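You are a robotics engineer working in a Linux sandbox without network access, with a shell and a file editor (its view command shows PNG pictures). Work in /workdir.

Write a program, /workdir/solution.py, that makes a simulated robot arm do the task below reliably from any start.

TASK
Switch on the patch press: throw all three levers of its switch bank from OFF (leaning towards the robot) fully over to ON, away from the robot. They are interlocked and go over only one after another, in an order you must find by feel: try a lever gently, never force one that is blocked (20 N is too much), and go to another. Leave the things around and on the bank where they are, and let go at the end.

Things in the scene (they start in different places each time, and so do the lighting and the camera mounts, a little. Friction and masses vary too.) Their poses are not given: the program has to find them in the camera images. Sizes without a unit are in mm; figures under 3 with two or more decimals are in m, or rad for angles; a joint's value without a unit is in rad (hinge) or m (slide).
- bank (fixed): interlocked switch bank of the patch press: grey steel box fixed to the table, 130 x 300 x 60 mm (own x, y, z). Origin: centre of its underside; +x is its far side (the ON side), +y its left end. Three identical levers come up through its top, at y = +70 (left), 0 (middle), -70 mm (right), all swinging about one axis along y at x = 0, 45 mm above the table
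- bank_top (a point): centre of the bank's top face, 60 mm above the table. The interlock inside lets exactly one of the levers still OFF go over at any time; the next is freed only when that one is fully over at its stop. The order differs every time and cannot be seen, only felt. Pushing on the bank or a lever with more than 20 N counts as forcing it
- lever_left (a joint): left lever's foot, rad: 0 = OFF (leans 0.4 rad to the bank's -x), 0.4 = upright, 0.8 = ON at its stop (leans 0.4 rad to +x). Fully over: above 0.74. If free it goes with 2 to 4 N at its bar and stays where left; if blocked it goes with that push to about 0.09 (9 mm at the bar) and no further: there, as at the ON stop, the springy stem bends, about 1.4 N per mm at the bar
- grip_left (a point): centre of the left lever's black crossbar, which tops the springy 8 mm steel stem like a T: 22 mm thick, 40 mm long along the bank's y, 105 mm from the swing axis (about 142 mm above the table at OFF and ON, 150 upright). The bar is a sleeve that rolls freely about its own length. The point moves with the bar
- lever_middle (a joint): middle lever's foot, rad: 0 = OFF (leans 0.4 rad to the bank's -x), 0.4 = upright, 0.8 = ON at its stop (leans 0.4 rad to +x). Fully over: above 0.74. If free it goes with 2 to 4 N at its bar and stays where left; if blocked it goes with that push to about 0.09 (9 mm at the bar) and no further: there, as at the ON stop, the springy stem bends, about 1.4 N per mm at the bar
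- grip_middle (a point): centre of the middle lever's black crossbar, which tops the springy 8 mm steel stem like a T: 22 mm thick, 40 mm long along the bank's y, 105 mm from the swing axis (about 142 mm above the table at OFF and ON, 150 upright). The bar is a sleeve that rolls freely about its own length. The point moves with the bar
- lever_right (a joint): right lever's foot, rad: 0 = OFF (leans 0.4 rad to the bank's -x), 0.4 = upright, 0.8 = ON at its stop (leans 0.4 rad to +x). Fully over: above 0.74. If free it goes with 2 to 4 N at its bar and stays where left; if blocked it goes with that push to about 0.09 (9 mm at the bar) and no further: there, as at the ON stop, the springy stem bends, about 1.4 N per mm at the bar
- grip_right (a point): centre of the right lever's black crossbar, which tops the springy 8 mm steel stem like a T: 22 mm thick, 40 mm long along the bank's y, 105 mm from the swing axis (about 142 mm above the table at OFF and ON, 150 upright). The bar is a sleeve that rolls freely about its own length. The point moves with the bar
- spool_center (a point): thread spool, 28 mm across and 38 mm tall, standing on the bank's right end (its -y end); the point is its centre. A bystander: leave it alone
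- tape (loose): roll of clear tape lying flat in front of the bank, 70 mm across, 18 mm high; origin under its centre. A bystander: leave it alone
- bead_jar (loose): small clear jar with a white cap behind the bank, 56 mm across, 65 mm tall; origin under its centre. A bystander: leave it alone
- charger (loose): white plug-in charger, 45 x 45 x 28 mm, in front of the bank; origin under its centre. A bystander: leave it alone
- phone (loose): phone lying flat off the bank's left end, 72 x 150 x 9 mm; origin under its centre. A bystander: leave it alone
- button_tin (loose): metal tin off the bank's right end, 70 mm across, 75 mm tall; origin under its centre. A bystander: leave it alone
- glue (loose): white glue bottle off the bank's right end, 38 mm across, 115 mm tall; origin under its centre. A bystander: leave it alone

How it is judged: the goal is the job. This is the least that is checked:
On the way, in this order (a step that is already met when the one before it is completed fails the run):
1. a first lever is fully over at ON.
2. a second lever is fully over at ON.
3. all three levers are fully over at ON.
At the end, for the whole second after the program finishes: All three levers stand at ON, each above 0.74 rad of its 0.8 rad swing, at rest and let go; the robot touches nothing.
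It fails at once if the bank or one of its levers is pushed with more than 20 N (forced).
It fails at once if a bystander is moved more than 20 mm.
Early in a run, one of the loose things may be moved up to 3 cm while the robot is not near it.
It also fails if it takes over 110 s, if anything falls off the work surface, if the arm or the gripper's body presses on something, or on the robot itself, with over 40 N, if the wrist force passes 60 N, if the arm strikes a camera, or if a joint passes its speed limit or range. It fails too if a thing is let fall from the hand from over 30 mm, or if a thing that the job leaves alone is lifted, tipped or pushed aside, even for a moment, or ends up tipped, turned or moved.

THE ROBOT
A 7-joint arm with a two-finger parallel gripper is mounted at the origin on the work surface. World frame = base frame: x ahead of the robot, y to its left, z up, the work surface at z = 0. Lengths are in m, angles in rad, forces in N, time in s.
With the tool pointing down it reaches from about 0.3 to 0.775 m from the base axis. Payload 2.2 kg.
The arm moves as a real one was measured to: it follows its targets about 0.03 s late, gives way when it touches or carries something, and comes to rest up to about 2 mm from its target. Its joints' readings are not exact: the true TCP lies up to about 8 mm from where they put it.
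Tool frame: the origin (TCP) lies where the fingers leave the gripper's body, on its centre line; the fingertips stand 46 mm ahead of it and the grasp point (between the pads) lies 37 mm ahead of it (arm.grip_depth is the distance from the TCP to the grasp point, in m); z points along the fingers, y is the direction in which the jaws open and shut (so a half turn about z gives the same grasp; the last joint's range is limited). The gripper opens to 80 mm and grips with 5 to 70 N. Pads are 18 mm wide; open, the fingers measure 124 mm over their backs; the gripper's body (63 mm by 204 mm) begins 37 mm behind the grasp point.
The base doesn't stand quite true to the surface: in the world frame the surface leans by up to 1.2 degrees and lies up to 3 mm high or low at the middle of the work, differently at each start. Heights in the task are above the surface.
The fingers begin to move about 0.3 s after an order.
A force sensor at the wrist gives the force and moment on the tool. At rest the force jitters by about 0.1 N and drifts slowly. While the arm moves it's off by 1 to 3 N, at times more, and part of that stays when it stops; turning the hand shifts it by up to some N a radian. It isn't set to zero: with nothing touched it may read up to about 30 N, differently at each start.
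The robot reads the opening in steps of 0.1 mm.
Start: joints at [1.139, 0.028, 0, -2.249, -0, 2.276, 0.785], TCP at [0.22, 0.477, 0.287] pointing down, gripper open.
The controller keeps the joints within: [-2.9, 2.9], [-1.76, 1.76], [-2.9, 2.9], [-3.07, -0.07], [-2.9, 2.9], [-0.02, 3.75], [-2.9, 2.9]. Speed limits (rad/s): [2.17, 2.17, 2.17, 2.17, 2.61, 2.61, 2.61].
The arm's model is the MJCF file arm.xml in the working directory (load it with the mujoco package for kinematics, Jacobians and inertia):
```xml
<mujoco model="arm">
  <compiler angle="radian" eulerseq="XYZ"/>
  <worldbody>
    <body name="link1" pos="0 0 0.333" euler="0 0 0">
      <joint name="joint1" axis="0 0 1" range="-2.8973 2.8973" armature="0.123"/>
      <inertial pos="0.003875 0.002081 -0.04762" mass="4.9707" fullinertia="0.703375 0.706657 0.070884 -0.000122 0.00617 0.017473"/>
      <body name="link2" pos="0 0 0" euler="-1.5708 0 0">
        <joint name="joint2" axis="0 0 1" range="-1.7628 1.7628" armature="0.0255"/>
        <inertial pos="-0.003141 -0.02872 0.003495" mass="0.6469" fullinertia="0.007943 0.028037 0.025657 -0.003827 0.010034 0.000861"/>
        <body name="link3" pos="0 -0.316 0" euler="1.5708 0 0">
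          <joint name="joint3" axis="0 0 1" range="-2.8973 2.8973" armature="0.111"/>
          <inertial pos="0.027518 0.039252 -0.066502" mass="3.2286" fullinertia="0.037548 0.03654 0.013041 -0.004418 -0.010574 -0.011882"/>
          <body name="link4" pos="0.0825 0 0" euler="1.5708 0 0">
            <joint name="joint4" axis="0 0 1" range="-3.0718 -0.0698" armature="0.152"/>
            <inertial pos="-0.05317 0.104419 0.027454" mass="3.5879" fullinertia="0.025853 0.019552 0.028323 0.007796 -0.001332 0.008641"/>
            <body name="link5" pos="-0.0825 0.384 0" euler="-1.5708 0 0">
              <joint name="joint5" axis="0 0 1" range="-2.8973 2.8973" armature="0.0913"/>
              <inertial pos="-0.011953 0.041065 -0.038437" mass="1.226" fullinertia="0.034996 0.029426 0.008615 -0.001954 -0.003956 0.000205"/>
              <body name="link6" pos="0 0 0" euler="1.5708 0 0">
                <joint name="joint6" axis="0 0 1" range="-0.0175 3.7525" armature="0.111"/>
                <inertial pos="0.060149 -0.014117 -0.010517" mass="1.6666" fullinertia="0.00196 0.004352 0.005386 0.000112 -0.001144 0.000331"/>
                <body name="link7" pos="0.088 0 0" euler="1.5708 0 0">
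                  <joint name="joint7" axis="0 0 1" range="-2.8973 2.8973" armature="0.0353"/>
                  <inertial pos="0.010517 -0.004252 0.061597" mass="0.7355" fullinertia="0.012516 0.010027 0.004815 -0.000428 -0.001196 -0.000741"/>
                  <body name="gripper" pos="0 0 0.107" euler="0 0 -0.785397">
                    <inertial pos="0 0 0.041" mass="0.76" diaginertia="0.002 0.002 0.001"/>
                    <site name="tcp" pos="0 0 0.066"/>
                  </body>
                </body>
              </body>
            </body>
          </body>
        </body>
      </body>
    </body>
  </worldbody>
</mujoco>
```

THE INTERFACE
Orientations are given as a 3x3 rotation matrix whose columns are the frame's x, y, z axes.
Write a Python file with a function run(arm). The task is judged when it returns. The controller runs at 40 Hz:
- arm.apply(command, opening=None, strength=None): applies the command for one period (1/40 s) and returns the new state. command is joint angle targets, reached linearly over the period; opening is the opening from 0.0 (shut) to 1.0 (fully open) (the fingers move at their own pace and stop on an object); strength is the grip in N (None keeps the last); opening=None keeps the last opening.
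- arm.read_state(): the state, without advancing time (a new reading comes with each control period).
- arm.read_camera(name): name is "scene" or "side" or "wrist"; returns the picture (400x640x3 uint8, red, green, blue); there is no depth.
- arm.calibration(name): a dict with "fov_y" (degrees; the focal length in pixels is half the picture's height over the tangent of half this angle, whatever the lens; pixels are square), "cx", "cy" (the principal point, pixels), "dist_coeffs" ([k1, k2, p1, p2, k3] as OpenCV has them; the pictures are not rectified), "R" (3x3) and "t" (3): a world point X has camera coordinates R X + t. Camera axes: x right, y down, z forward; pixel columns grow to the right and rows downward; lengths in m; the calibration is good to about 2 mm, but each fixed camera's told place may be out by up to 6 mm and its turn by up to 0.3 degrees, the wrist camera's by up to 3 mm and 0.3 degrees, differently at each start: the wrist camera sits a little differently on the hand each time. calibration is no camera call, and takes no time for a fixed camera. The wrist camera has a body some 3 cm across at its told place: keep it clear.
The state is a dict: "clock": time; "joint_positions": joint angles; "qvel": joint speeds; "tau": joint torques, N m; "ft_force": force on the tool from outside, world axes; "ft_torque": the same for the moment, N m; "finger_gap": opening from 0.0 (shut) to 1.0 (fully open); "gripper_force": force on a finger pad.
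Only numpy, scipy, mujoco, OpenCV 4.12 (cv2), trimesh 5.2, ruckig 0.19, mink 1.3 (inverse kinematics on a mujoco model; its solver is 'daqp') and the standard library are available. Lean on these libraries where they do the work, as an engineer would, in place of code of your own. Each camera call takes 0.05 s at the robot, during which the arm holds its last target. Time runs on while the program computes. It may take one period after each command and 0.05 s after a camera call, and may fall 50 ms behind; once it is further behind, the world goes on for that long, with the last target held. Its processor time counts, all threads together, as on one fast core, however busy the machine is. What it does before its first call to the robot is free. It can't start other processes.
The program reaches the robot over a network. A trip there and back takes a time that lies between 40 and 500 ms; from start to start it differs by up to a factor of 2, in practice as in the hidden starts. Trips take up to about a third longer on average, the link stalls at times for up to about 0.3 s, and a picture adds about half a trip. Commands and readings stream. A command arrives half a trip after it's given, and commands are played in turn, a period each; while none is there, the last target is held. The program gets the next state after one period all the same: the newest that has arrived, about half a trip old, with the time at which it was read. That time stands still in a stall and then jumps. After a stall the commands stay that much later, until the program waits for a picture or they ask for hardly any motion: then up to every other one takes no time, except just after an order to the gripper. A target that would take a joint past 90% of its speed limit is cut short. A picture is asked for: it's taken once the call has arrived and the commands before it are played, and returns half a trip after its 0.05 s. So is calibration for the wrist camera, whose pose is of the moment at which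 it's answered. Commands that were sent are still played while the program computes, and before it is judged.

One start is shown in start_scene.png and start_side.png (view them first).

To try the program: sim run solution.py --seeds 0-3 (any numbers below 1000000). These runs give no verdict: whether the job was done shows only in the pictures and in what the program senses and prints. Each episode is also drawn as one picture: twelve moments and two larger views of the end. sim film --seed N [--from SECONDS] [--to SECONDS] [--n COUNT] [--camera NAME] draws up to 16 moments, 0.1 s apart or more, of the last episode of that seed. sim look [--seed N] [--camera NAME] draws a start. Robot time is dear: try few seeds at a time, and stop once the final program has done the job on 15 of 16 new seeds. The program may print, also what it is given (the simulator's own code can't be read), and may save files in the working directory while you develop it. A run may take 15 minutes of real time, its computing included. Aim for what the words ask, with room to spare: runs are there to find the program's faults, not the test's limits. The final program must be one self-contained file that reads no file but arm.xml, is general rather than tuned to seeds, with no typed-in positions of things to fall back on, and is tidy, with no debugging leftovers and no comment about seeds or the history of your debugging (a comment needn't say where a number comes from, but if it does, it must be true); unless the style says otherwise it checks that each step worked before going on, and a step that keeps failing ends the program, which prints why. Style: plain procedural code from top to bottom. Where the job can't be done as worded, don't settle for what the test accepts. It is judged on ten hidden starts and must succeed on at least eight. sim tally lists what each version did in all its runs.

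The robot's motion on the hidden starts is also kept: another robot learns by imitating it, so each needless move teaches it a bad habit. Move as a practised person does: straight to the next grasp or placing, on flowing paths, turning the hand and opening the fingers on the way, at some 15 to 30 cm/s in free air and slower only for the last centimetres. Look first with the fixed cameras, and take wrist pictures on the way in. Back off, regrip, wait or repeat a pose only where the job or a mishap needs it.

View /workdir/start_scene.png

View /workdir/start_side.png

```bash
cd /workdir; ls -la; sim --help; nproc; python -V
```

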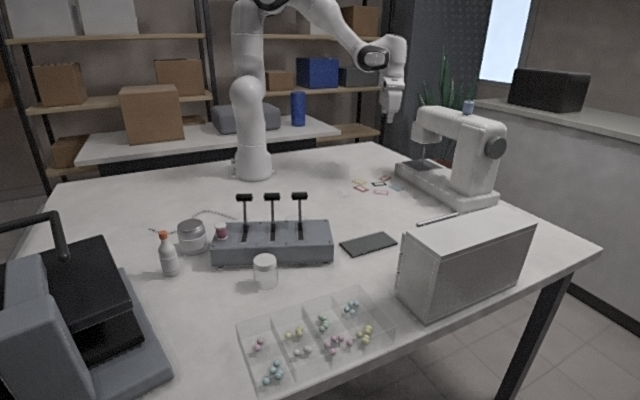

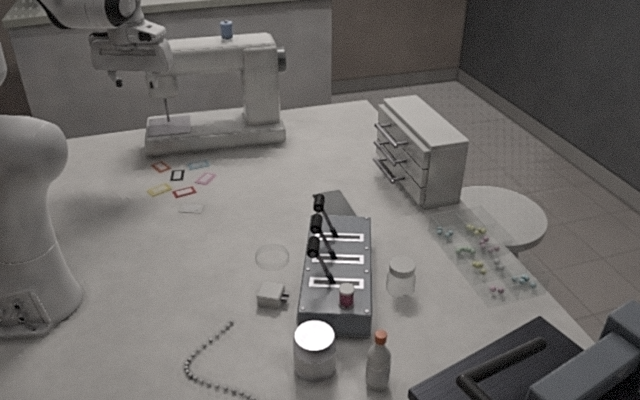

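```text
total 708
drwxr-xr-x  3 agent agent   4096 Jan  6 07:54 .
drwxr-xr-x 23 root  root    4096 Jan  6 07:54 ..
-rw-r--r--  1 agent agent   2540 Jan  1  1970 arm.xml
drwxr-xr-x  2 agent agent   4096 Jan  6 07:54 pics
-rw-r--r--  1 agent agent 339484 Jan  1  1970 start_scene.png
-rw-r--r--  1 agent agent 366174 Jan  1  1970 start_side.png
usage: sim [-h] {run,look,film,tally} ...

positional arguments:
  {run,look,film,tally}

options:
  -h, --help            show this help message and exit
4
Python 3.13.15
```

```bash
cd /workdir; sim run --help; sim look --help; sim film --help; ls pics; for s in 0 1 2 3; do sim look --seed $s; done; sim look --seed 0 --camera wrist; ls pics
```

```text
usage: sim run [-h] [--seeds SEEDS] [--film] program

positional arguments:
  program

options:
  -h, --help     show this help message and exit
  --seeds SEEDS
  --film
usage: sim look [-h] [--seed SEED] [--camera CAMERA]

options:
  -h, --help       show this help message and exit
  --seed SEED
  --camera CAMERA
usage: sim film [-h] [--seed SEED] [--from START] [--to STOP] [--n N]
                [--camera CAMERA]

options:
  -h, --help       show this help message and exit
  --seed SEED
  --from START
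  --to STOP
  --n N
  --camera CAMERA
picture: /workdir/pics/look_1.png
picture: /workdir/pics/look_2.png
picture: /workdir/pics/look_3.png
picture: /workdir/pics/look_4.png
picture: /workdir/pics/look_5.png
look_1.png
look_2.png
look_3.png
look_4.png
look_5.png
```

```bash
cd /workdir; python -c "
import cv2,numpy as np
a=[cv2.imread(f'pics/look_{i}.png') for i in range(1,6)]
print([x.shape for x in a])
"
```

View /workdir/pics/look_1.png

View /workdir/pics/look_5.png

```text
[(400, 640, 3), (400, 640, 3), (400, 640, 3), (400, 640, 3), (400, 640, 3)]
```

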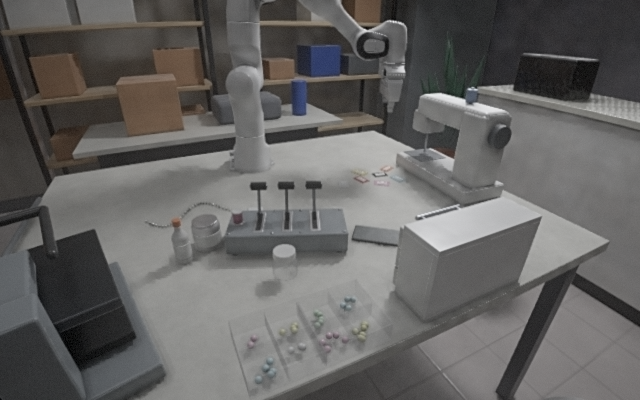

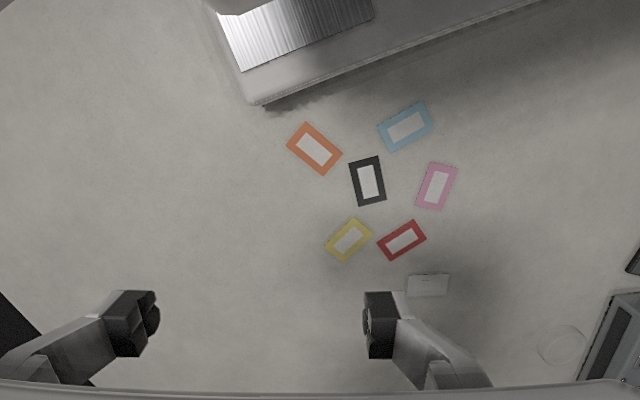

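```bash
cd /workdir; mkdir -p data; cat > probe.py <<'E'
import numpy as np, pickle, time, os
def run(arm):
    d={'s':arm.read_state()}
    for n in ['scene','side','wrist']:
        d[n]=(arm.read_camera(n),arm.calibration(n)); print(n,arm.read_state()['clock'],d[n][1])
    print(d['s'],arm.grip_depth)
    k=len([f for f in os.listdir('data') if f.startswith('p')])
    pickle.dump(d,open(f'data/p{k}.pkl','wb'))
E
sim run probe.py --seeds 0-1; ls data
for s in 4 5 6 7 8 9 10 11 12; do sim look --seed $s; done; for s in 4 5 6 7 8 9 10 11 12; do sim look --seed $s --camera side; done
python -c "
import cv2,numpy as np
for n,o in(('a',6),('b',15)):
  a=[cv2.imread(f'pics/look_{i}.png') for i in range(o,o+9)]
  cv2.imwrite(f'{n}.png',np.vstack([np.hstack(a[i:i+3]) for i in(0,3,6)]))
"
```

View /workdir/a.png

View /workdir/b.png

```text
seed 0: ran (2.38 s)
  peaks (forces smoothed over 0.04 s; joint_speed as a share of its limit): {'wrist_N': 0.05, 'joint_speed': 0.0}
  printed:
    scene 0.2 {'fov_y': 62.44680712893684, 'cx': 319.6462267960232, 'cy': 203.98511092925077, 'dist_coeffs': array([-0.06654139,  0.        ,  0.        ,  0.        ,  0.        ]), 'R': array([[ 0.43084131,  0.90231632,  0.0141783 ],
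           [ 0.42151218, -0.18732341, -0.88726401],
           [-0.79793687,  0.38824632, -0.46104399]]), 't': array([-0.2743339 , -0.14174858,  1.34151913])}
    side 0.525 {'fov_y': 39.92096713086036, 'cx': 319.6586138131537, 'cy': 203.5033611404226, 'dist_coeffs': array([-0.08960514,  0.        ,  0.        ,  0.        ,  0.        ]), 'R': array([[ 0.95634513, -0.29221705,  0.0036314 ],
           [-0.14845538, -0.49648153, -0.85525849],
           [ 0.25172404,  0.81738319, -0.51818889]]), 't': array([-0.55191673,  0.18792217,  1.03538858])}
    wrist 1.0 {'fov_y': 68.79261543108302, 'cx': 317.1706167578087, 'cy': 200.32489937090415, 'dist_coeffs': array([-0.05325671,  0.        ,  0.        ,  0.        ,  0.        ]), 'R': array([[ 9.07954665e-01, -4.19068392e-01,  9.03119393e-05],
           [-3.93148768e-01, -8.51722487e-01,  3.46414278e-01],
           [-1.45094354e-01, -3.14563966e-01, -9.38081628e-01]]), 't': array([-0.02359431,  0.44705443,  0.52001559])}
    {'clock': 0.0, 'joint_positions': array([ 1.13889861e+00,  2.66024379e-02,  1.03217559e-04, -2.25074481e+00,
           -5.70878853e-06,  2.27614202e+00,  7.85402924e-01]), 'qvel': array([-0.00119512, -0.00019433, -0.00087535,  0.00027037,  0.00054571,
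            0.00066622,  0.00032789]), 'tau': array([ -0.1532281 , -29.5363523 ,  -0.12037567,  21.44271485,
             0.47898102,   2.48315875,  -0.07174412]), 'ft_force': array([  4.5948237 ,   8.90348946, -14.91795249]), 'ft_torque': array([ 0.21149475, -0.26672794, -0.09546938]), 'gripper_force': 0.0, 'finger_gap': 1.0} 0.0374
seed 1: ran (2.58 s)
  peaks (forces smoothed over 0.04 s; joint_speed as a share of its limit): {'wrist_N': 0.04, 'joint_speed': 0.0}
  printed:
    scene 0.2667 {'fov_y': 62.44680712893684, 'cx': 319.6462267960232, 'cy': 203.98511092925077, 'dist_coeffs': array([-0.06654139,  0.        ,  0.        ,  0.        ,  0.        ]), 'R': array([[ 4.59298865e-01,  8.88281782e-01,  1.66885746e-04],
           [ 3.68728098e-01, -1.90485233e-01, -9.09810401e-01],
           [-8.08136215e-01,  4.17936420e-01, -4.15024104e-01]]), 't': array([-0.2981    , -0.11615086,  1.33488294])}
    side 0.5833 {'fov_y': 39.92096713086036, 'cx': 319.6586138131537, 'cy': 203.5033611404226, 'dist_coeffs': array([-0.08960514,  0.        ,  0.        ,  0.        ,  0.        ]), 'R': array([[ 0.94998358, -0.30983643, -0.03914814],
           [-0.19990617, -0.50698948, -0.83845047],
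           [ 0.23993481,  0.80434014, -0.5435699 ]]), 't': array([-0.53879853,  0.21869932,  1.03844558])}
    wrist 1.1833 {'fov_y': 68.79261543108302, 'cx': 317.1706167578087, 'cy': 200.32489937090415, 'dist_coeffs': array([-0.05325671,  0.        ,  0.        ,  0.        ,  0.        ]), 'R': array([[ 9.07953100e-01, -4.19071784e-01,  8.90804901e-05],
           [-3.93151506e-01, -8.51721074e-01,  3.46414643e-01],
           [-1.45096731e-01, -3.14563271e-01, -9.38081493e-01]]), 't': array([-0.02359335,  0.44705516,  0.52001481])}
    {'clock': 0.0, 'joint_positions': array([ 1.13889736e+00,  2.66069833e-02,  1.01041492e-04, -2.25074528e+00,
           -3.93705914e-06,  2.27614787e+00,  7.85399323e-01]), 'qvel': array([-0.00099292,  0.00083608,  0.00138203,  0.00070937,  0.00059278,
            0.00123794,  0.00040945]), 'tau': array([ -0.4470448 , -29.13231423,  -0.40270582,  21.63412723,
             0.49309789,   2.51619609,  -0.07247442]), 'ft_force': array([ 1.34583465, -8.43645139, -3.84540614]), 'ft_torque': array([-0.08908039,  0.02966242, -0.10846022]), 'gripper_force': 0.0, 'finger_gap': 1.0} 0.0374
2 run
p0.pkl
p1.pkl
picture: /workdir/pics/look_6.png
picture: /workdir/pics/look_7.png
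picture: /workdir/pics/look_8.png
picture: /workdir/pics/look_9.png
picture: /workdir/pics/look_10.png
picture: /workdir/pics/look_11.png
picture: /workdir/pics/look_12.png
picture: /workdir/pics/look_13.png
picture: /workdir/pics/look_14.png
picture: /workdir/pics/look_15.png
picture: /workdir/pics/look_16.png
picture: /workdir/pics/look_17.png
picture: /workdir/pics/look_18.png
picture: /workdir/pics/look_19.png
picture: /workdir/pics/look_20.png
picture: /workdir/pics/look_21.png
picture: /workdir/pics/look_22.png
picture: /workdir/pics/look_23.png
```

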